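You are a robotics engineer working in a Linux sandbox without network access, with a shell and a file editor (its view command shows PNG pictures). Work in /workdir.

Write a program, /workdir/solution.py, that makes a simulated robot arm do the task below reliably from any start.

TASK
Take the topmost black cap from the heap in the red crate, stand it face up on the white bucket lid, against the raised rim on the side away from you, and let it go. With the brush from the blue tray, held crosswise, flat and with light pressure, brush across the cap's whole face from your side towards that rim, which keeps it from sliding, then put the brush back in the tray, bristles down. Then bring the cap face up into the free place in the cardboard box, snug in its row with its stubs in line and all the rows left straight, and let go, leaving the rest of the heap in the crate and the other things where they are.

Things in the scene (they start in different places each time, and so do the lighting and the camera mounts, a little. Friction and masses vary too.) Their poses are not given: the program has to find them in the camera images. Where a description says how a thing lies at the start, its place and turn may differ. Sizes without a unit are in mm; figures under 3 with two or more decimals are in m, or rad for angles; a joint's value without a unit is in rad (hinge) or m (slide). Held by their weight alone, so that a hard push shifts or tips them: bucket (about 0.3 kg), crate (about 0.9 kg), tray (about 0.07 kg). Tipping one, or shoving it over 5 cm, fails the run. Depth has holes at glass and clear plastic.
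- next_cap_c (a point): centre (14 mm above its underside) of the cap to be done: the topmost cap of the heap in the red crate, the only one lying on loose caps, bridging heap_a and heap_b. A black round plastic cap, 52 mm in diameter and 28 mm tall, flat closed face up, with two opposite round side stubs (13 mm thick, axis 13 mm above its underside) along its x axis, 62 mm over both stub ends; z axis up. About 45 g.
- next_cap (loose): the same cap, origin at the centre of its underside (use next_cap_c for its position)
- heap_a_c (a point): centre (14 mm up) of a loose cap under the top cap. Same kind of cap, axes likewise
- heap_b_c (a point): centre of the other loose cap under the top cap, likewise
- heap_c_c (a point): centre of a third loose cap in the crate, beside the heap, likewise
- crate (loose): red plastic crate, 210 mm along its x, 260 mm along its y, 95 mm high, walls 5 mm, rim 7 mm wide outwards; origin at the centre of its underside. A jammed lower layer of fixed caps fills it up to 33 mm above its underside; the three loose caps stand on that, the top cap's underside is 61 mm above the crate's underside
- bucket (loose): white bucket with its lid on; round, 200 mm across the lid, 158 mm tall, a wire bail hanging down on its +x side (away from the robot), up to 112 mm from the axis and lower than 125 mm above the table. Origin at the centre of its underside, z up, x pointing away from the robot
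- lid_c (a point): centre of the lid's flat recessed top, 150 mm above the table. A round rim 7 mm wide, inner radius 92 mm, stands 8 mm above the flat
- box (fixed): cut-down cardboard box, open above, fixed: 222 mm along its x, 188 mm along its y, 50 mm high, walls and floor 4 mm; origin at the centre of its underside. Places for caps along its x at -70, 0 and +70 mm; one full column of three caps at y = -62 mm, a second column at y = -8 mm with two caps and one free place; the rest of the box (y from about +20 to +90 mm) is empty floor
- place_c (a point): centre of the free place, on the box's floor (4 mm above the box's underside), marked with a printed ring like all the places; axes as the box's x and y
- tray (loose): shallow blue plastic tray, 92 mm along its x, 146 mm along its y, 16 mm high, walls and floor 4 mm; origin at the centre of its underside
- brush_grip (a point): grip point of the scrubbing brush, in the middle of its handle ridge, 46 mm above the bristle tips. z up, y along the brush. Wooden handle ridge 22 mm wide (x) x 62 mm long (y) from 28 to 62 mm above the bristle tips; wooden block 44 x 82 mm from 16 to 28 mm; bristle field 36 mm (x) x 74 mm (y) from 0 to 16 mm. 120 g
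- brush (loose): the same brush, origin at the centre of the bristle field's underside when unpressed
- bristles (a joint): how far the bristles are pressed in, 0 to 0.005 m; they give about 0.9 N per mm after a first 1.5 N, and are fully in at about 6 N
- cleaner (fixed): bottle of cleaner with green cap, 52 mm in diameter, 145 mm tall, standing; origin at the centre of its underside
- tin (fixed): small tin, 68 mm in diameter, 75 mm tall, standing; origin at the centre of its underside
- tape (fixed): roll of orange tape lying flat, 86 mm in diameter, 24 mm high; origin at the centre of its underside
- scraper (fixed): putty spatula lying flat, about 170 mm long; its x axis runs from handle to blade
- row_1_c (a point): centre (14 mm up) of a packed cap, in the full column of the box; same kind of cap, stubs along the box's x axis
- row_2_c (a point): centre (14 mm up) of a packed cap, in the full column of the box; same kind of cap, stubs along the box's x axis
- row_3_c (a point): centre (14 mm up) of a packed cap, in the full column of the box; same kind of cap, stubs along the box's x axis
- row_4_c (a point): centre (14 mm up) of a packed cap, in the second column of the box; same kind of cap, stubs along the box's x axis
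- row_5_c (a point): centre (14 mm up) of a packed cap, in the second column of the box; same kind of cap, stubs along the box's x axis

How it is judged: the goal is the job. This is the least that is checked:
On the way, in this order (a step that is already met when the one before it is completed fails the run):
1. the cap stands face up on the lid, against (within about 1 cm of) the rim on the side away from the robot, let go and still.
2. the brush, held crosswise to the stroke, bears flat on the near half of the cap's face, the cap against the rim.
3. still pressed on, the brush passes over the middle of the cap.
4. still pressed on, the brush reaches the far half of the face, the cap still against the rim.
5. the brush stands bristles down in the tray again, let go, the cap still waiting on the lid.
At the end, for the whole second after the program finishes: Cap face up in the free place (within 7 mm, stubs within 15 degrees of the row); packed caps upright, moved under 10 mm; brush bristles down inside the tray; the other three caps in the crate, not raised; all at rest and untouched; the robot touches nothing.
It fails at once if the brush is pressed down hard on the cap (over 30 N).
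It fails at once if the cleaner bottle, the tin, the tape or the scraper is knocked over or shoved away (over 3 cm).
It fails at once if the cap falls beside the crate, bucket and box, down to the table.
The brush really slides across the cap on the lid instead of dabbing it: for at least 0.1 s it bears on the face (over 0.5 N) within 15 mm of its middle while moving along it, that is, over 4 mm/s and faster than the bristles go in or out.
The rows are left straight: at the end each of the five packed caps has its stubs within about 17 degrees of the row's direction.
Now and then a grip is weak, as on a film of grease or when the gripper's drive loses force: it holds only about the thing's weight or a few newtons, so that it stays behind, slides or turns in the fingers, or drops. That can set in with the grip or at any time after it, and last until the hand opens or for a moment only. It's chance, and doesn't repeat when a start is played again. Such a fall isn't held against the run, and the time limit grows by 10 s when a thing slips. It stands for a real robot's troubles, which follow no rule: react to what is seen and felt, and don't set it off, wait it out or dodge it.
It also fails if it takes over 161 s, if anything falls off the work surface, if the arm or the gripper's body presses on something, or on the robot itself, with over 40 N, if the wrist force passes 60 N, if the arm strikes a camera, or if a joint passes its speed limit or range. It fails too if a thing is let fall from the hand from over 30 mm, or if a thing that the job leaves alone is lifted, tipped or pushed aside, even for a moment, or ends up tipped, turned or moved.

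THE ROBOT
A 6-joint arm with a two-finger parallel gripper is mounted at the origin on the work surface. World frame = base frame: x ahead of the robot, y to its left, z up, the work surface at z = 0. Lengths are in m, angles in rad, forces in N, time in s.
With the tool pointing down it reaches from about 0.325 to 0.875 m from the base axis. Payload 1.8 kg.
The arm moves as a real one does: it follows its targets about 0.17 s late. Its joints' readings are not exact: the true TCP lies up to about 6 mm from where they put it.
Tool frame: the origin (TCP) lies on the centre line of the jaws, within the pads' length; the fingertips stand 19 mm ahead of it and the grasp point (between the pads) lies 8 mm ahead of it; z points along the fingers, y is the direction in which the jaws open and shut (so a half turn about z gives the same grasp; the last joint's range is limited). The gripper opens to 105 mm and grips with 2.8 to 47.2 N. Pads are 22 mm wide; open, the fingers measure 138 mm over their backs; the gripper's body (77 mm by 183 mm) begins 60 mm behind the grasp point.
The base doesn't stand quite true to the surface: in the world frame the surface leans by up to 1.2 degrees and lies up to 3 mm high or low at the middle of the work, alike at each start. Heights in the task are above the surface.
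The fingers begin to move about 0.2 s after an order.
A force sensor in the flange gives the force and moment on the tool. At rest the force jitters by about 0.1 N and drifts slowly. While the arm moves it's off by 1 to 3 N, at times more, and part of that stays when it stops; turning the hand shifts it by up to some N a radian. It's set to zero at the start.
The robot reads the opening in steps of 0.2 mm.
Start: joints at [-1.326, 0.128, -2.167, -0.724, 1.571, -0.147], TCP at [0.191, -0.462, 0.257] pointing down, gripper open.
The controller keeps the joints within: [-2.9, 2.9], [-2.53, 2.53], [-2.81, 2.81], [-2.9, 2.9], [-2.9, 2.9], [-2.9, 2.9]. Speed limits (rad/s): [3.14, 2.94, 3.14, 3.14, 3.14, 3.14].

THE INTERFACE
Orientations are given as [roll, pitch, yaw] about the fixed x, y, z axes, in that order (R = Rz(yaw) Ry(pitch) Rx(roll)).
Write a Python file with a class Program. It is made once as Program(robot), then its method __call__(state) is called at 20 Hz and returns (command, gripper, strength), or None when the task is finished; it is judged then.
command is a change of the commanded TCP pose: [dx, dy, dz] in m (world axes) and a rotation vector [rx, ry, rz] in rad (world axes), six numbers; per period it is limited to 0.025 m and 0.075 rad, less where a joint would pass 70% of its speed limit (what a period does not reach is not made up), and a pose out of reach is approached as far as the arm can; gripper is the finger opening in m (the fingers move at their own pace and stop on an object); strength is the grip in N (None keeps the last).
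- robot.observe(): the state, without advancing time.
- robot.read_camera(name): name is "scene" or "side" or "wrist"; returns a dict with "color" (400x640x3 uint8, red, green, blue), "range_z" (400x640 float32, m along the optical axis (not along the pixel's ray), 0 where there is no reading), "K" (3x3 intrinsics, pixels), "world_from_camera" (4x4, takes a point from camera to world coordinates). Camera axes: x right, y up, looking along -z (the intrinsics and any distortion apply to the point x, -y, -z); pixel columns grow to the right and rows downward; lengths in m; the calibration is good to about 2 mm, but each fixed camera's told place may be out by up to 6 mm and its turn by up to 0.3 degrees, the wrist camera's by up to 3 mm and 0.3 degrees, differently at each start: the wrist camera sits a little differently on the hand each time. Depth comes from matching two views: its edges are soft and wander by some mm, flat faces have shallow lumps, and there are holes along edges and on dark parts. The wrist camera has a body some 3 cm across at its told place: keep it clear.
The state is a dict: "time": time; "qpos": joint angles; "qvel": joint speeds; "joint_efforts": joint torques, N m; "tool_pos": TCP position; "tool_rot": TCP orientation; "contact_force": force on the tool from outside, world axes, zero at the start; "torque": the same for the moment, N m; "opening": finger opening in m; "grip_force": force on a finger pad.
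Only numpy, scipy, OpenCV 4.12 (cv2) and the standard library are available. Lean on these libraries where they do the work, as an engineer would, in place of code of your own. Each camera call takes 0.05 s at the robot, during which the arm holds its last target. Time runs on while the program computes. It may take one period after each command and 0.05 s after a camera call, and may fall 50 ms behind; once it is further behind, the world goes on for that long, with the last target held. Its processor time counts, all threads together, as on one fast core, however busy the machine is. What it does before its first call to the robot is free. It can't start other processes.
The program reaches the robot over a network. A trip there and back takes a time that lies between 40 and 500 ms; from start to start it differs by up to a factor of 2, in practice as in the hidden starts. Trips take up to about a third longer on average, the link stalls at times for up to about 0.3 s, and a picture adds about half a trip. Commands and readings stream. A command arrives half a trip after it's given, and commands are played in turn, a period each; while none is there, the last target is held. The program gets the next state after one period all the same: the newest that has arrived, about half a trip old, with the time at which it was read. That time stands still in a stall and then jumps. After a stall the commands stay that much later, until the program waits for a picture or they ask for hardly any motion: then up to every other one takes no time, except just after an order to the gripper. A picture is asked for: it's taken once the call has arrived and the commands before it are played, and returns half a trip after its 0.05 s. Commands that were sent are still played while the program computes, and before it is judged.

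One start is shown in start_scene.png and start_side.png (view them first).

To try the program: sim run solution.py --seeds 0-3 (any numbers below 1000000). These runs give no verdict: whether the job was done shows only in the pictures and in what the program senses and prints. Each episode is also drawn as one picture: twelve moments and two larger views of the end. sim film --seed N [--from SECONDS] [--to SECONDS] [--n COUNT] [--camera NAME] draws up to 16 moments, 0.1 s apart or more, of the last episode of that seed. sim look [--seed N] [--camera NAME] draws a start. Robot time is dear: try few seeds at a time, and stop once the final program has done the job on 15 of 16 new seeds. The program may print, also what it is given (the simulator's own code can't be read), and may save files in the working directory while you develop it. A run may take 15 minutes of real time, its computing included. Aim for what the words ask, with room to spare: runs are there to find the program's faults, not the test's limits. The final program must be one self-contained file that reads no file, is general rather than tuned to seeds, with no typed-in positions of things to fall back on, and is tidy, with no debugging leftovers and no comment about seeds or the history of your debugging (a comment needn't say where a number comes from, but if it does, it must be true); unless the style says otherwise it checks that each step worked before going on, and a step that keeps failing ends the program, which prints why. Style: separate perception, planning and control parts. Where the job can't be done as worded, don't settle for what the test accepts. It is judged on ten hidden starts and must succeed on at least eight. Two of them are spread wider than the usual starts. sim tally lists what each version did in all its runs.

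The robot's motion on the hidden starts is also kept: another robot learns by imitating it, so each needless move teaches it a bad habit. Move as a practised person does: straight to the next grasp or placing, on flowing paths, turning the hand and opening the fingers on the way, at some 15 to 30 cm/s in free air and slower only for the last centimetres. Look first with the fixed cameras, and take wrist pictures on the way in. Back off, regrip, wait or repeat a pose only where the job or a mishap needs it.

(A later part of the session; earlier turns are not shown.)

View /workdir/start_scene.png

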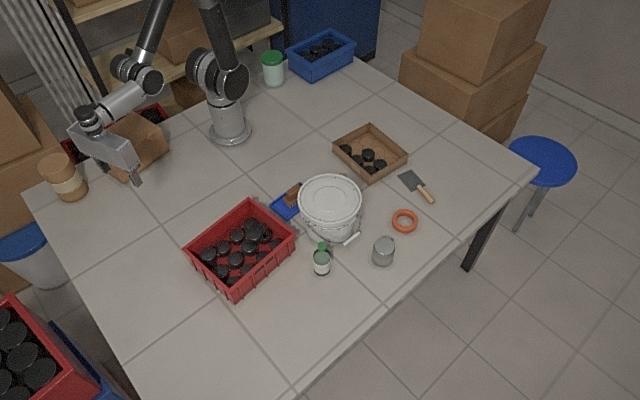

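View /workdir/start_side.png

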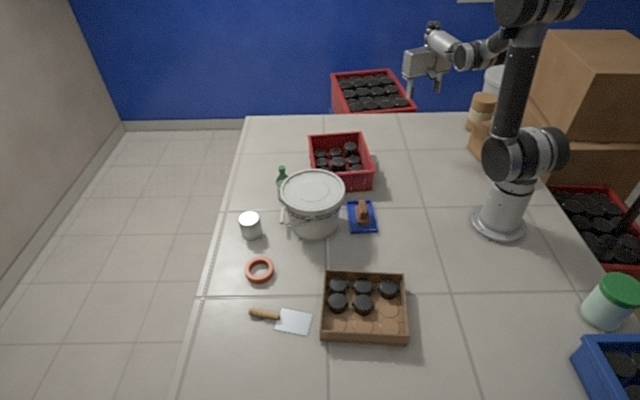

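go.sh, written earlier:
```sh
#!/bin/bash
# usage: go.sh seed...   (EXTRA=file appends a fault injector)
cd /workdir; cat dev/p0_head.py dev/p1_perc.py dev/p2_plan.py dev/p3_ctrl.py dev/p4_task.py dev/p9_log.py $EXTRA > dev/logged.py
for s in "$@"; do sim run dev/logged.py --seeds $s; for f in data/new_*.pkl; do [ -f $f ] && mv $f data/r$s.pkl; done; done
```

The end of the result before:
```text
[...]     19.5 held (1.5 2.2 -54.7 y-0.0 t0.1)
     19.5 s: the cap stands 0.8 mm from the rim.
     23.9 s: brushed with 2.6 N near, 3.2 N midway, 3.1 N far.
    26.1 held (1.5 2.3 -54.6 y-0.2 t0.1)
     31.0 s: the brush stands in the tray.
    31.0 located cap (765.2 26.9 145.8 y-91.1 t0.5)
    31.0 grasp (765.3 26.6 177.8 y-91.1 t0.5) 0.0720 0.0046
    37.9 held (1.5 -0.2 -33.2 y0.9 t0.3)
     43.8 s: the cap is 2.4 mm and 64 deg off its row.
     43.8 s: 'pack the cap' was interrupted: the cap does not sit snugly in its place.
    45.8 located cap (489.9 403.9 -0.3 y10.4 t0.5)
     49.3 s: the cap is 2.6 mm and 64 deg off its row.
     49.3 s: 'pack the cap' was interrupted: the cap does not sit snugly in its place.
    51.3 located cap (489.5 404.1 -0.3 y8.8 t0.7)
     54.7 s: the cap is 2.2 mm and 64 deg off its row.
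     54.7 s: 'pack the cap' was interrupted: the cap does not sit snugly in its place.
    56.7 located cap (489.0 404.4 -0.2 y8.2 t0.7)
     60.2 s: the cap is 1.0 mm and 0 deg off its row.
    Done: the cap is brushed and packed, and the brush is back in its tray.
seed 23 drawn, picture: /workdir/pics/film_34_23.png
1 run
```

```bash
cd /workdir; wc dev/p*.py; cat dev/p0_head.py dev/p1_perc.py
```

```bash
cd /workdir; cat dev/p2_plan.py dev/p3_ctrl.py
```

```bash
cd /workdir; cat dev/p4_task.py; cat dev/p9_log.py dev/go.sh dev/lib.py
```

```text
  192   932  7328 dev/p0_head.py
  506  2681 23304 dev/p1_perc.py
  331  1915 15285 dev/p2_plan.py
  150   658  6398 dev/p3_ctrl.py
  434  2010 20716 dev/p4_task.py
   31    90  1307 dev/p9_log.py
   12    35   478 dev/probe0.py
   71   184  3607 dev/probe1.py
   36   117  1876 dev/probe1_body.py
 1763  8622 80299 total
"""Brush a cap from the crate on the bucket lid, then pack it into the box.

The parts are: geometry, perception (pictures to poses), planning (poses to grasps and
paths), control (paths to commands) and the task, which strings them together.
Poses are 4x4 matrices in the table frame, whose z = 0 is the measured work surface.
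"""
from collections import Counter, deque, namedtuple
from contextlib import suppress

import cv2
import numpy as np
from scipy.optimize import least_squares
from scipy.signal import correlate
from scipy.spatial import cKDTree
from scipy.spatial.transform import Rotation

cv2.setNumThreads(1)

# The things.
CAP_RADIUS, CAP_HEIGHT = 0.026, 0.028
TOP_CAP_LEVEL = 0.061
CRATE_HALF, CRATE_HEIGHT = np.array([0.105, 0.130]), 0.095
LID_LEVEL, BUCKET_HEIGHT, BUCKET_RADIUS, RIM_RADIUS = 0.150, 0.158, 0.100, 0.092
BOX_HALF, BOX_HEIGHT, FLOOR = np.array([0.111, 0.094]), 0.050, 0.004
PLACES_X, FULL_COLUMN_Y, OPEN_COLUMN_Y = (-0.070, 0.0, 0.070), -0.062, -0.008
TRAY_HALF, TRAY_HEIGHT = np.array([0.046, 0.073]), 0.016
BRUSH_HEIGHT, RIDGE_WIDTH, RIDGE_LENGTH = 0.062, 0.022, 0.062

# The hand, in the tool frame.
FINGERTIP, FINGER_THICKNESS, FINGER_HALF_WIDTH = 0.019, 0.0165, 0.011
BODY_FACE_X, PAD_TOP_Z = 0.0228, -0.0269
PERIOD = 0.05


class StepFailed(Exception):
    """A step did not work; it may be tried again."""


# ---------------------------------------------------------------------------- geometry

def pose(x=0.0, y=0.0, z=0.0, yaw=0.0, pitch=0.0, roll=0.0):
    matrix = np.eye(4)
    matrix[:3, :3] = Rotation.from_euler("xyz", [roll, pitch, yaw]).as_matrix()
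    matrix[:3, 3] = x, y, z
    return matrix


inverse = np.linalg.inv
DOWN = pose(roll=np.pi)
TOOL_FROM_CAMERA = pose(0.06665, -0.00587, -0.13513, yaw=1.5705, pitch=-0.0006, roll=2.8915)


def transform(matrix, points):
    return points @ matrix[:3, :3].T + matrix[:3, 3]


def local(frame, points):
    return (points - frame[:3, 3]) @ frame[:3, :3]


def raised(frame, dz):
    return pose(z=dz) @ frame


def at_height(frame, z):
    return raised(frame, z - frame[2, 3])


def yaw_of(frame):
    return np.arctan2(frame[1, 0], frame[0, 0])


def tilt_of(frame):
    return np.arccos(np.clip(frame[2, 2], -1, 1))


def levelled(frame):
    return pose(*frame[:3, 3], yaw=yaw_of(frame))


def wrap(angle, period=2 * np.pi):
    return (angle + period / 2) % period - period / 2


def distance_xy(a, b):
    return np.linalg.norm(a[:2, 3] - b[:2, 3])


def block_distance(*excess):
    """Signed distance to a block, from how far a point exceeds its half size on each axis."""
    excess = np.array(excess)
    return np.linalg.norm(np.maximum(excess, 0), axis=0) + np.minimum(excess.max(axis=0), 0)


def cap_distance(points):
    x, y, z = points.T
    body = block_distance(np.hypot(x, y) - CAP_RADIUS, abs(z - 0.014) - 0.014)
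    stubs = block_distance(np.hypot(y, z - 0.013) - 0.0065, abs(x) - 0.031)
    return np.minimum(body, stubs)


def cap_shell_distance(points):
    """The cap as it shows from any side: a thin shell, open below, the stubs reaching inside."""
    x, y, z = points.T
    radius = np.hypot(x, y)
    wall = block_distance(abs(radius - CAP_RADIUS + 0.0004) - 0.0004, abs(z - 0.014) - 0.014)
    face = block_distance(radius - CAP_RADIUS, abs(z - CAP_HEIGHT + 0.0004) - 0.0004)
    stubs = block_distance(np.hypot(y, z - 0.013) - 0.0065, abs(abs(x) - 0.025) - 0.006)
    return np.minimum.reduce([wall, face, stubs])


def brush_distance(points):
    x, y, z = abs(points[:, 0]), abs(points[:, 1]), points[:, 2]
    ridge = block_distance(x - RIDGE_WIDTH / 2, y - RIDGE_LENGTH / 2, abs(z - 0.042) - 0.020)
    block = block_distance(x - 0.022, y - 0.041, abs(z - 0.022) - 0.006)
    bristles = block_distance(x - 0.018, y - 0.037, abs(z - 0.011) - 0.011)
    return np.minimum.reduce([ridge, block, bristles])


def lid_distance(points):
    radius, z = np.hypot(points[:, 0], points[:, 1]), points[:, 2]
    flat = block_distance(radius - 0.099, abs(z + 0.01) - 0.01)
    rim = block_distance(abs(radius - RIM_RADIUS - 0.0035) - 0.0035, abs(z) - 0.008)
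    return np.minimum(flat, rim)


def packed_places(free_x):
    return ([(x, FULL_COLUMN_Y) for x in PLACES_X]
            + [(x, OPEN_COLUMN_Y) for x in PLACES_X if x != free_x])


def box_distance(points, free_x):
    """Distance to the box with its five packed caps."""
    x, y, z = points.T
    outline = block_distance(abs(x) - BOX_HALF[0], abs(y) - BOX_HALF[1])
    walls = block_distance(abs(outline + FLOOR / 2) - FLOOR / 2, z - BOX_HEIGHT)
    floor = block_distance(outline, z - FLOOR)
    places = np.array([(px, py, FLOOR) for px, py in packed_places(free_x)])
    nearest = np.hypot(x - places[:, :1], y - places[:, 1:2]).argmin(axis=0)
    return np.minimum.reduce([walls, floor, cap_distance(points - places[nearest])])


def tray_distance(points):
    outline = block_distance(*(abs(points[:, :2]) - TRAY_HALF).T)
    walls = block_distance(abs(outline + FLOOR / 2) - FLOOR / 2, points[:, 2] - TRAY_HEIGHT)
    return np.minimum(walls, block_distance(outline, points[:, 2] - FLOOR))


# The height of a pinch's middle, the axis of the jaws, and how far the fingertips pass the middle.
Pinch = namedtuple("Pinch", "height axis width beyond")


class Shape:
    """A thing that is handled: its surface, the ways it can lie and the ways it can be pinched.

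    `lies` are (pitch, roll) pairs; `righting` is a tilt from which it settles upright when let go.
    """

    def __init__(self, name, distance, lies, pinches, righting):
        self.name, self.distance, self.righting = name, distance, righting
        self.lies, self.pinches = lies, pinches
        grid = np.mgrid[-0.045:0.0451:0.003, -0.045:0.0451:0.003, -0.001:0.066:0.003]
        grid = grid.reshape(3, -1).T
        grid = grid[abs(distance(grid)) < 0.0016]
        normals = np.transpose([distance(grid + step) - distance(grid - step)
                                for step in 1e-4 * np.eye(3)])
        normals /= np.maximum(np.linalg.norm(normals, axis=1)[:, None], 1e-9)
        self.surface = grid - normals * distance(grid)[:, None]

    def shift(self, before, after):
        """How far its middle moves from one pose to another."""
        middle = (self.surface.min(axis=0) + self.surface.max(axis=0)) / 2
        return np.linalg.norm(transform(after, middle) - transform(before, middle))


def cap_pinch(angle):
    """Across the cap at an angle to its stubs; where they are in the way, reach past them."""
    over_stubs = 0.062 * abs(np.cos(angle)) + 0.013 * abs(np.sin(angle))
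    return Pinch(0.014, (np.cos(angle), np.sin(angle), 0), max(over_stubs, 2 * CAP_RADIUS),
                 0.015 if over_stubs > 2 * CAP_RADIUS else 0.003)


CAP = Shape("cap", cap_shell_distance, [(0, roll) for roll in (0, 0.7, np.pi / 2, 2.4, np.pi)],
            [cap_pinch(angle) for angle in np.radians(np.arange(0, 180, 18))]
            + [Pinch(0.014, (0, 1, 0), 2 * CAP_RADIUS, -0.002),
               Pinch(0.014, (0, 0, 1), CAP_HEIGHT, -0.004)], np.radians(42))
BRUSH = Shape("brush", brush_distance,
              [(0, 0), (0.7, 0), (1.75, 0), (np.pi, 0), (0, 0.7), (0, 1.75)],
              [Pinch(0.022, (0, 1, 0), 0.082, 0.006), Pinch(0.022, (1, 0, 0), 0.044, 0.006),
               Pinch(0.048, (0, 1, 0), RIDGE_LENGTH, 0.003)], np.radians(8))


# -------------------------------------------------------------------------- perception

View = namedtuple("View", "points colours tool")
Layout = namedtuple("Layout", "crate cap lid tray brush box free_x")

MAP_ORIGIN, MAP_SHAPE, MAP_CELL = np.array([0.18, -0.72]), (210, 360), 0.004


def unproject(picture, frame_from_camera):
    """The picture's points in the given frame and their colours, without those at depth jumps."""
    depth = cv2.medianBlur(picture["range_z"], 3)
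    jump = cv2.morphologyEx(depth, cv2.MORPH_GRADIENT, np.ones((3, 3), np.uint8))
    rows, columns = np.nonzero(jump < 0.1 * depth)
    z, k = depth[rows, columns], picture["K"]
    points = np.c_[(columns - k[0, 2]) / k[0, 0] * z, (k[1, 2] - rows) / k[1, 1] * z, -z]
    colours = cv2.blur(picture["color"], (3, 3))[rows, columns] + 4.0
    return transform(frame_from_camera, points), colours


def thinned(points, count):
    return points[::max(1, len(points) // count)]


def is_red(colours):
    return colours[:, 0] > 1.5 * colours[:, 1]


def is_blue(colours):
    return colours[:, 2] > 1.25 * colours[:, 0]


def is_brown(colours):
    return (colours[:, 0] > 1.2 * colours[:, 2]) & (colours[:, 1] > 1.04 * colours[:, 2])


def between(values, low, high):
    return (values > low) & (values < high)


def fit_table(points):
    """The frame of the work surface among the given points."""
    points = thinned(points, 6000)
    design = np.c_[points[:, :2], np.ones(len(points))]
    inside = abs(points[:, 2]) < 0.03
    for tolerance in (0.012, 0.006, 0.004, 0.004):
        plane = np.linalg.lstsq(design[inside], points[inside, 2], rcond=None)[0]
        inside = abs(design @ plane - points[:, 2]) < tolerance
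    return plane


def plane_frame(plane):
    return pose(z=plane[2], pitch=-np.arctan(plane[0]), roll=np.arctan(plane[1]))


def map_cells(points):
    cells = np.round((points[:, :2] - MAP_ORIGIN) / MAP_CELL).astype(int)
    return tuple(np.clip(cells, 0, np.subtract(MAP_SHAPE, 1)).T)


def top_view(points):
    """Which cells of the work area hold any of the points."""
    grid = np.zeros(MAP_SHAPE, np.float32)
    grid[map_cells(points)] = 1
    return cv2.morphologyEx(grid, cv2.MORPH_CLOSE, np.ones((3, 3), np.uint8))


def match_top_view(layers, template, reach, yaws=(0.0,), around=None):
    """Slide and turn a template over top views; returns the best score (up to 1) and pose.

    template(x, y) gives a weight image for each layer, and is zero beyond `reach`.
    `around` is a pose and a distance to which the search is limited.
    """
    half = int(np.ceil(reach / MAP_CELL))
    u, v = np.mgrid[-half:half + 1, -half:half + 1] * MAP_CELL
    low, high = np.zeros(2, int), np.array(MAP_SHAPE)
    if around is not None:
        centre = (around[0][:2, 3] - MAP_ORIGIN) / MAP_CELL
        low = np.clip(centre - around[1] / MAP_CELL, 0, high - 1).astype(int)
        high = np.clip(centre + around[1] / MAP_CELL + 1, low + 1, high).astype(int)
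    windows = [np.pad(layer, half)[low[0]:high[0] + 2 * half, low[1]:high[1] + 2 * half]
               for layer in layers]
    weights = np.array(template(u, v), np.float32)
    weights /= weights[weights > 0].sum()
    best = -np.inf, None
    for yaw in yaws:
        turn = cv2.getRotationMatrix2D((half, half), np.degrees(yaw), 1)
        score = sum(correlate(window, cv2.warpAffine(weight, turn, u.shape), "valid", "fft")
                    for window, weight in zip(windows, weights))
        if score.max() > best[0]:
            cell = low + np.unravel_index(score.argmax(), score.shape)
            best = score.max(), pose(*(MAP_ORIGIN + cell * MAP_CELL), yaw=yaw)
    return best


def in_rectangle(x, y, half):
    return (abs(x) < half[0]) & (abs(y) < half[1])


def filled(outside, margin):
    """Template weights: for a shape given by its signed distance, and against its margin."""
    return (outside < 0) - 0.5 * between(outside, 0, margin)


def disc_template(radius):
    return lambda x, y: [filled(np.hypot(x, y) - radius, 0.012)]


def rectangle_template(half):
    return lambda x, y: [filled(np.maximum(abs(x) - half[0], abs(y) - half[1]), 0.012)]


def wall_template(half):
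    return lambda x, y: [1.0 * (abs(np.maximum(abs(x) - half[0], abs(y) - half[1])) < 0.007)]


def packed_box_template(free_x):
    def template(x, y):
        caps = np.any([np.hypot(x - px, y - py) < CAP_RADIUS
                       for px, py in packed_places(free_x)], axis=0)
        floor = in_rectangle(x, y, BOX_HALF - 0.012) & ~caps
        return [wall_template(BOX_HALF - 0.002)(x, y)[0] + caps - floor, 0.5 * floor - caps]
    return template


def densest(layer, size):
    """The middle of the fullest square of the given size in a top view."""
    fill = cv2.blur(layer, (int(size / MAP_CELL),) * 2)
    return pose(*(MAP_ORIGIN + np.argwhere(fill >= 0.9 * fill.max()).mean(axis=0) * MAP_CELL))


def required(name, match, least):
    score, found = match
    if score < least:
        raise StepFailed(f"the {name} is not to be seen")
    return found


def match_ridge(view, place):
    """The handle of a brush standing near `place`, in the fixed cameras' points."""
    ridge = top_view(view.points[between(view.points[:, 2], 0.053, 0.08)])
    return match_top_view([ridge], rectangle_template((RIDGE_WIDTH / 2, RIDGE_LENGTH / 2)),
                          0.05, [yaw_of(place)], (place, 0.03))


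def find_layout(view):
    """Rough poses of all the things, from the fixed cameras' points."""
    points, colours, _ = view
    height = points[:, 2]
    half_turn = np.radians(np.arange(-90, 90, 6))

    def layer(low, high, kind=True):
        return top_view(points[between(height, low, high) & kind])

    lid = required("bucket", match_top_view(
        [layer(0.14, 0.17)], disc_template(BUCKET_RADIUS), 0.115), 0.5)

    red, brown = is_red(colours), is_brown(colours)
    rim = layer(0.08, 0.11, red)
    crate = required("crate", match_top_view(
        [rim], wall_template(CRATE_HALF), 0.18, half_turn, (densest(rim, 0.3), 0.05)), 0.3)
    in_crate = in_rectangle(*local(crate, points)[:, :2].T, CRATE_HALF - 0.015)
    cap = required("top cap", match_top_view(
        [layer(0.075, 0.10, in_crate & ~red)], disc_template(CAP_RADIUS), 0.04), 0.25)

    blue = layer(-0.01, 0.03, is_blue(colours))
    tray = required("tray", match_top_view(
        [blue], rectangle_template(TRAY_HALF), 0.105, half_turn, (densest(blue, 0.14), 0.05)), 0.15)
    brush = required("brush", match_ridge(view, tray), 0.1)

    upper, lower = layer(0.02, 0.06), layer(-0.01, 0.012)
    rough = densest(layer(-0.01, 0.06, brown & ~red), 0.18)
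    rough = required("box", match_top_view(
        [upper - 0.3 * lower], wall_template(BOX_HALF), 0.155, half_turn, (rough, 0.08)), 0.2)
    yaws = yaw_of(rough) + np.radians(np.add.outer([0, 180], [-6, -3, 0, 3, 6])).ravel()
    matches = {x: match_top_view([upper, lower], packed_box_template(x), 0.155, yaws,
                                 (rough, 0.02)) for x in PLACES_X}
    free_x = max(matches, key=lambda x: matches[x][0])
    box = required("box with its caps", matches[free_x], 0.3)
    return Layout(crate, raised(cap, TOP_CAP_LEVEL), raised(lid, LID_LEVEL), tray,
                  raised(brush, FLOOR), box, free_x)


def wrist_mount_error(points, opening):
    """How far the hand's own faces appear from where they are, in the tool frame."""
< truncated lines 387-409 >
...es:
            picture = self.robot.read_camera(name)
            points, colours = unproject(picture, picture["world_from_camera"])
            near = (between(points[:, 0], 0.2, 1.0) & (abs(points[:, 1]) < 0.7)
                    & between(points[:, 2], -0.05, 0.22))
            planes.append(fit_table(points[near]))
            points, colours = local(plane_frame(planes[-1]), points[near]), colours[near]
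            table_colour = np.median(thinned(colours[abs(points[:, 2]) < 0.004], 2000), axis=0)
            all_points.append(points)
            all_colours.append(colours / table_colour)
        if self.table is None:
            self.table = plane_frame(np.mean(planes, axis=0))
        return View(np.vstack(all_points), np.vstack(all_colours), None)

    def wrist_view(self):
        """The wrist camera's points without the hand's own, and the tool pose they belong to."""
        picture = self.robot.read_camera("wrist")
        opening = self.robot.observe()["opening"]
        points, colours = unproject(picture, TOOL_FROM_CAMERA)
        if self.mount_error is None:
            self.mount_error = wrist_mount_error(points, opening)
        points -= self.mount_error
        x, y, z = abs(points[:, 0]), abs(points[:, 1]), points[:, 2]
        finger = ((x < FINGER_HALF_WIDTH + 0.003) & (z < FINGERTIP + 0.002)
                  & between(y - opening / 2, -0.002, FINGER_THICKNESS + 0.003))
        keep = ~finger & between(z, -0.024, 0.45)
        tool = inverse(self.table) @ picture["world_from_camera"] @ inverse(TOOL_FROM_CAMERA)
        return View(transform(tool, points[keep]), colours[keep], tool)


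def survey(eyes):
    """The fixed cameras' view and the layout in it, with a second look if need be."""
    with suppress(StepFailed):
        view = eyes.fixed_view()
        return view, find_layout(view)
    view = eyes.fixed_view()
    return view, find_layout(view)


def register(points, distance, guess, free=(0, 1, 2, 3, 4, 5), scales=(0.003, 0.0007)):
    """Fit a shape to points. `free` picks among x, y, z, and turns about its x, y, z axes."""
    if len(points) < 50:
        raise StepFailed("too few points to fit a shape")
    points, free = local(guess, points), list(free)

    def motion(values):
        full = np.zeros(6)
        full[free] = values
        matrix = np.eye(4)
        matrix[:3, :3], matrix[:3, 3] = cv2.Rodrigues(full[3:] / 0.04)[0], full[:3]
        return matrix

    values = np.zeros(len(free))
    for scale in scales:
        values = least_squares(lambda v: distance(local(motion(v), points)) / scale, values,
                               loss="cauchy", x_scale=0.003, ftol=1e-3, max_nfev=15).x
    return guess @ motion(values)


def misfit(points, distance, frame):
    return np.mean(np.log1p((distance(local(frame, points)) / 0.001) ** 2))


def points_near(points, distance, frame, margin):
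    points = points[np.all(abs(points - frame[:3, 3]) < 0.18, axis=1)]
    return points[distance(local(frame, points)) < margin]


def fit_stubs(points, cap):
    """Turn a fitted cap about its axis until its stubs fit too."""
    inner = local(cap, points)
    radius = np.hypot(inner[:, 0], inner[:, 1])
    fringe = points[between(radius, 0.0275, 0.033) & between(inner[:, 2], 0.010, 0.022)]
    if len(fringe):
        turns = [cap @ pose(yaw=yaw) for yaw in np.radians(np.arange(-90, 90, 5))]
        cap = min(turns, key=lambda turn: misfit(fringe, cap_distance, turn))
    edge = points[between(radius, 0.022, 0.034) & between(inner[:, 2], 0.004, 0.032)]
    return register(thinned(edge, 1500), cap_distance, cap, free=(0, 1, 5), scales=(0.001,))


def fit_cap(view, guess):
    """The pose of a cap whose flat top is within some millimetres of where `guess` has it."""
    inner = local(guess, view.points)
    near = (np.hypot(inner[:, 0], inner[:, 1]) < 0.04) & between(inner[:, 2], 0.008, 0.04)
    points = view.points[near & ~is_red(view.colours)]
    cap = register(thinned(points, 900), cap_distance, guess, free=(0, 1, 2, 3, 4))
    inner = local(cap, points)
    radius = np.hypot(inner[:, 0], inner[:, 1])
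    face = points[(radius < CAP_RADIUS) & (abs(inner[:, 2] - CAP_HEIGHT) < 0.0015)]
    area = cv2.contourArea(cv2.convexHull(local(cap, face)[:, :2].astype(np.float32))
                           ) if len(face) > 50 else 0
    if area < 0.55 * np.pi * CAP_RADIUS ** 2:
        raise StepFailed("no cap face where one was expected")
    return fit_stubs(points, cap)


def find_standing_cap(view, guess, reach=0.03):
    """A cap standing at about the height of `guess` and within `reach` of it."""
    points = view.points[~is_red(view.colours)]
    top = points[abs(points[:, 2] - guess[2, 3] - CAP_HEIGHT) < 0.011]
    centre = required("cap", match_top_view(
        [top_view(top)], disc_template(CAP_RADIUS), 0.04, around=(guess, reach)), 0.45)
    face = top[np.linalg.norm(top[:, :2] - centre[:2, 3], axis=1) < 0.02]
    return fit_cap(view, raised(centre, np.median(face[:, 2]) - CAP_HEIGHT))


def fit_lid(view, guess):
    inner = local(guess, view.points)
    radius = np.hypot(inner[:, 0], inner[:, 1])
    near = abs(inner[:, 2]) < 0.02
    flat = view.points[near & (radius < 0.07)]
    if len(flat) < 500:
        raise StepFailed("the lid is not to be seen")
    lid = at_height(levelled(guess), np.median(flat[:, 2]))
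    top = view.points[(radius < 0.13) & between(view.points[:, 2] - lid[2, 3], -0.004, 0.012)]
    rim = top[top[:, 2] > lid[2, 3] + 0.003]
    lid = register(thinned(rim, 800), lid_distance, lid, free=(0, 1), scales=(0.008, 0.002))
    return register(np.vstack([thinned(rim, 1000), thinned(top, 800)]), lid_distance, lid,
                    free=(0, 1, 2, 3, 4), scales=(0.0007,))


def fit_brush(view, guess):
    """The pose of the brush, held or standing, near `guess`."""
    points = points_near(view.points[~is_blue(view.colours)], brush_distance, guess, 0.02)
    points = thinned(points[local(guess, points)[:, 2] > 0.018], 800)
    brush = register(points, brush_distance, guess, scales=(0.008, 0.002, 0.0007))
    if np.mean(abs(brush_distance(local(brush, points))) < 0.002) < 0.55:
        raise StepFailed("the brush is not where it was expected")
    return brush


def find_standing_brush(view, guess):
    ridge = view.points[abs(view.points[:, 2] - guess[2, 3] - BRUSH_HEIGHT) < 0.012]
    centre = required("brush", match_top_view(
        [top_view(ridge)], rectangle_template((RIDGE_WIDTH / 2, RIDGE_LENGTH / 2)), 0.05,
        np.radians(np.arange(-90, 90, 6)), (guess, 0.04)), 0.4)
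    top = ridge[np.linalg.norm(ridge[:, :2] - centre[:2, 3], axis=1) < 0.015]
    return fit_brush(view, raised(centre, np.median(top[:, 2]) - BRUSH_HEIGHT))


def fit_box(view, guess, free_x):
    def distance(points):
        return box_distance(points, free_x)

    inner = local(guess, view.points)
    near = in_rectangle(inner[:, 0], inner[:, 1], BOX_HALF + 0.015) & (inner[:, 2] < 0.06)
    floor = view.points[in_rectangle(inner[:, 0], inner[:, 1], BOX_HALF - 0.02)
                        & (inner[:, 2] < 0.015)]
    if len(floor) < 500:
        raise StepFailed("the box is not to be seen")
    box = at_height(levelled(guess), np.median(floor[:, 2]) - FLOOR)
    upper = thinned(view.points[near & (view.points[:, 2] > box[2, 3] + 0.012)], 1500)
    box = register(upper, distance, box, free=(0, 1, 5), scales=(0.008, 0.002))
    box = register(np.vstack([upper, thinned(floor, 400)]), distance, box, scales=(0.0007,))
    if np.mean(abs(distance(local(box, upper))) < 0.003) < 0.6:
        raise StepFailed("the box and its caps do not look as expected")
    return box


def fit_tray(view, guess):
    points = points_near(view.points[is_blue(view.colours)], tray_distance, guess, 0.05)
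    tray = register(thinned(points, 800), tray_distance, guess, free=(2,), scales=(0.002,))
    return register(thinned(points, 800), tray_distance, tray, free=(0, 1, 2, 5),
                    scales=(0.01, 0.002))


def find_standing(shape, view, guess):
    return (find_standing_cap if shape is CAP else find_standing_brush)(view, guess)


def fit_held(shape, view, grasp):
    """Where the thing sits in the tool frame, though it may have slid or swung in the fingers."""
    for slide, swing in [(0, 0), (0.011, 0), (0.005, 0.5), (0.005, -0.5)]:
        guess = view.tool @ pose(z=0.008 + slide, pitch=swing) @ pose(z=-0.008) @ grasp
        try:
            found = (fit_cap if shape is CAP else fit_brush)(view, guess)
        except StepFailed:
            continue
        return inverse(view.tool) @ same_way_round(found, guess)
    raise StepFailed(f"the {shape.name} is not to be seen in the hand")


def same_way_round(frame, model):
    """Both things look the same after a half turn: take the turn that agrees with `model`."""
    return frame if frame[:3, 0] @ model[:3, 0] > 0 else frame @ pose(yaw=np.pi)


def heap_points(view, crate, cap):
    """The crate's contents without the top cap, and the space under it that it hides."""
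    inside = in_rectangle(*local(crate, view.points)[:, :2].T, CRATE_HALF)
    seen = view.points[inside & (cap_distance(local(cap, view.points)) > 0.005)]
    under = np.mgrid[-0.04:0.041:0.005, -0.04:0.041:0.005, -0.054:-0.003:0.005].reshape(3, -1).T
    return np.vstack([thinned(seen, 15000), transform(cap, under)])


def fit_lying(shape, clump, view):
    """The best pose of a shape lying any way up in a clump of points, and how well it fits."""
    sample, top = thinned(clump, 300), np.percentile(clump[:, 2], 98)
    middle = np.percentile(clump[:, :2], [2, 98], axis=0).mean(axis=0)
    around = view.points[np.linalg.norm(view.points[:, :2] - middle, axis=1) < 0.07]
    seen, new, camera = cKDTree(around), cKDTree(clump), view.tool @ TOOL_FROM_CAMERA

    def score(frame):
        """The share of the clump that is on the shape, times that of its near side that is seen."""
        surface = transform(frame, shape.surface)
        rays = local(camera, surface)
        order = np.argsort(-rays[:, 2])
        cells = np.round(rays[order, :2] / rays[order, 2:] * rays[0, 2] / 0.005)
        near_side = surface[order[np.unique(cells @ (1, 1000), return_index=True)[1]]]
        bottom = surface[:, 2].min()
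        gaps = np.where(near_side[:, 2] < bottom + 0.01,
                        seen.query(near_side)[0], new.query(near_side)[0])
        return (np.mean(abs(shape.distance(local(frame, sample))) < 0.002)
                * np.mean(gaps < 0.004) * (bottom > -0.018))

    fits = []
    for pitch, roll in shape.lies:
        turns = []
        for yaw in np.radians(np.arange(0, 360, 20)):
            turn = pose(yaw=yaw, pitch=pitch, roll=roll)
            surface = transform(turn, shape.surface)
            low, high = surface.min(axis=0), surface.max(axis=0)
            turns.append(pose(*(middle - (low + high)[:2] / 2), top - high[2]) @ turn)
        guess = min(turns, key=lambda turn: misfit(sample, shape.distance, turn))
        fits.append(register(sample, shape.distance, guess, scales=(0.004, 0.001)))
    best = max(fits, key=score)
    if shape is CAP:
        both_ways = [best, best @ pose(z=CAP_HEIGHT, roll=np.pi)]
        best = min(both_ways, key=lambda frame: misfit(clump, shape.distance, frame) - score(frame))
    return score(best), best


def beyond_hand(view):
    """The view without the space round the fingers, whose soft edges look like things."""
    x, y, z = local(view.tool, view.points).T
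    keep = (abs(x) > 0.035) | (abs(y) > 0.09) | (z > FINGERTIP + 0.025)
    return View(view.points[keep], view.colours[keep], view.tool)


def find_fallen(shape, view, scenery, expected=None):
    """A thing lying anywhere in the view: among the points that are not part of the scenery.

    A fit that agrees with the `expected` pose needs less evidence.
    """
    view = beyond_hand(view)
    points = view.points[between(view.points[:, 2], 0.008, 0.26) & (view.points[:, 0] > 0.2)
                         & ~is_red(view.colours) & ~is_blue(view.colours)]
    points = points[np.isinf(scenery.query(points, distance_upper_bound=0.007)[0])]
    occupied = top_view(points)
    labels = cv2.connectedComponents(cv2.dilate(occupied, np.ones((4, 4))).astype(np.uint8))[1]
    areas, labels = np.bincount(labels.ravel(), occupied.ravel()), labels[map_cells(points)]
    clumps = [points[labels == label] for label in np.argsort(-areas)[:4] if areas[label] > 12]
    fits = [fit_lying(shape, clump, view) for clump in clumps
            if len(clump) > 80 and np.ptp(clump[:, :2], axis=0).min() > 0.02]
    if expected is not None:
        fits = [(score + 0.15 * (shape.shift(expected, fit) < 0.012), fit) for score, fit in fits]
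    found = required(shape.name, max(fits, key=lambda fit: fit[0], default=(0, None)), 0.46)
    points = points_near(view.points, shape.distance, found, 0.006)
    if shape is CAP:
        turns = [found @ pose(yaw=yaw) for yaw in np.radians(np.arange(0, 180, 6))]
        found = min(turns, key=lambda turn: misfit(points, shape.distance, turn))
    return register(thinned(points, 1500), shape.distance, found, scales=(0.001,))


def obstacles_around(shape, view, frame):
    """What is seen around a thing, as columns of points reaching down to the table."""
    points = beyond_hand(view).points
    points = points[np.linalg.norm(points[:, :2] - frame[:2, 3], axis=1) < 0.25]
    close = shape.distance(local(frame, points)) < 0.04
    rays = (view.tool @ TOOL_FROM_CAMERA)[:3, 3] - points[close]
    rays /= np.linalg.norm(rays, axis=1)[:, None]
    own = np.min([shape.distance(local(frame, points[close] + back * rays))
                  for back in np.arange(0, 0.04, 0.008)], axis=0) < 0.005   # with its blurred edge
    points = np.vstack([points[~close], points[close][~own]])
    heights = np.full(MAP_SHAPE, -1.0, np.float32)
    np.maximum.at(heights, map_cells(points), points[:, 2])
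    heights = np.minimum(heights, cv2.dilate(heights, 1 - np.diag([0, 1, 0]).astype(np.uint8)))
    lowest = np.maximum(cv2.erode(heights, None), 0)
    columns = []
    for drop in np.arange(0, 0.17, 0.012):
        cells = np.argwhere(heights - drop > (lowest if drop else -0.5))
        columns.append(np.c_[MAP_ORIGIN + cells * MAP_CELL, heights[tuple(cells.T)] - drop])
    return np.vstack(columns)


def rows_are_straight(view, box, free_x):
    """Whether those packed caps that are in plain view have kept their places and turns."""
    for x, y in packed_places(free_x):
        place = box @ pose(x, y, FLOOR)
        camera = local(view.tool @ TOOL_FROM_CAMERA, transform(place, CAP.surface))
        if between(camera[:, 1] / -camera[:, 2], -0.3, 0.55).all():
            try:
                offset = inverse(place) @ find_standing_cap(view, place, 0.012)
            except StepFailed:
                return False
            if np.hypot(*offset[:2, 3]) > 0.012 or abs(wrap(yaw_of(offset), np.pi)) > 0.3:
                return False
    return True
```

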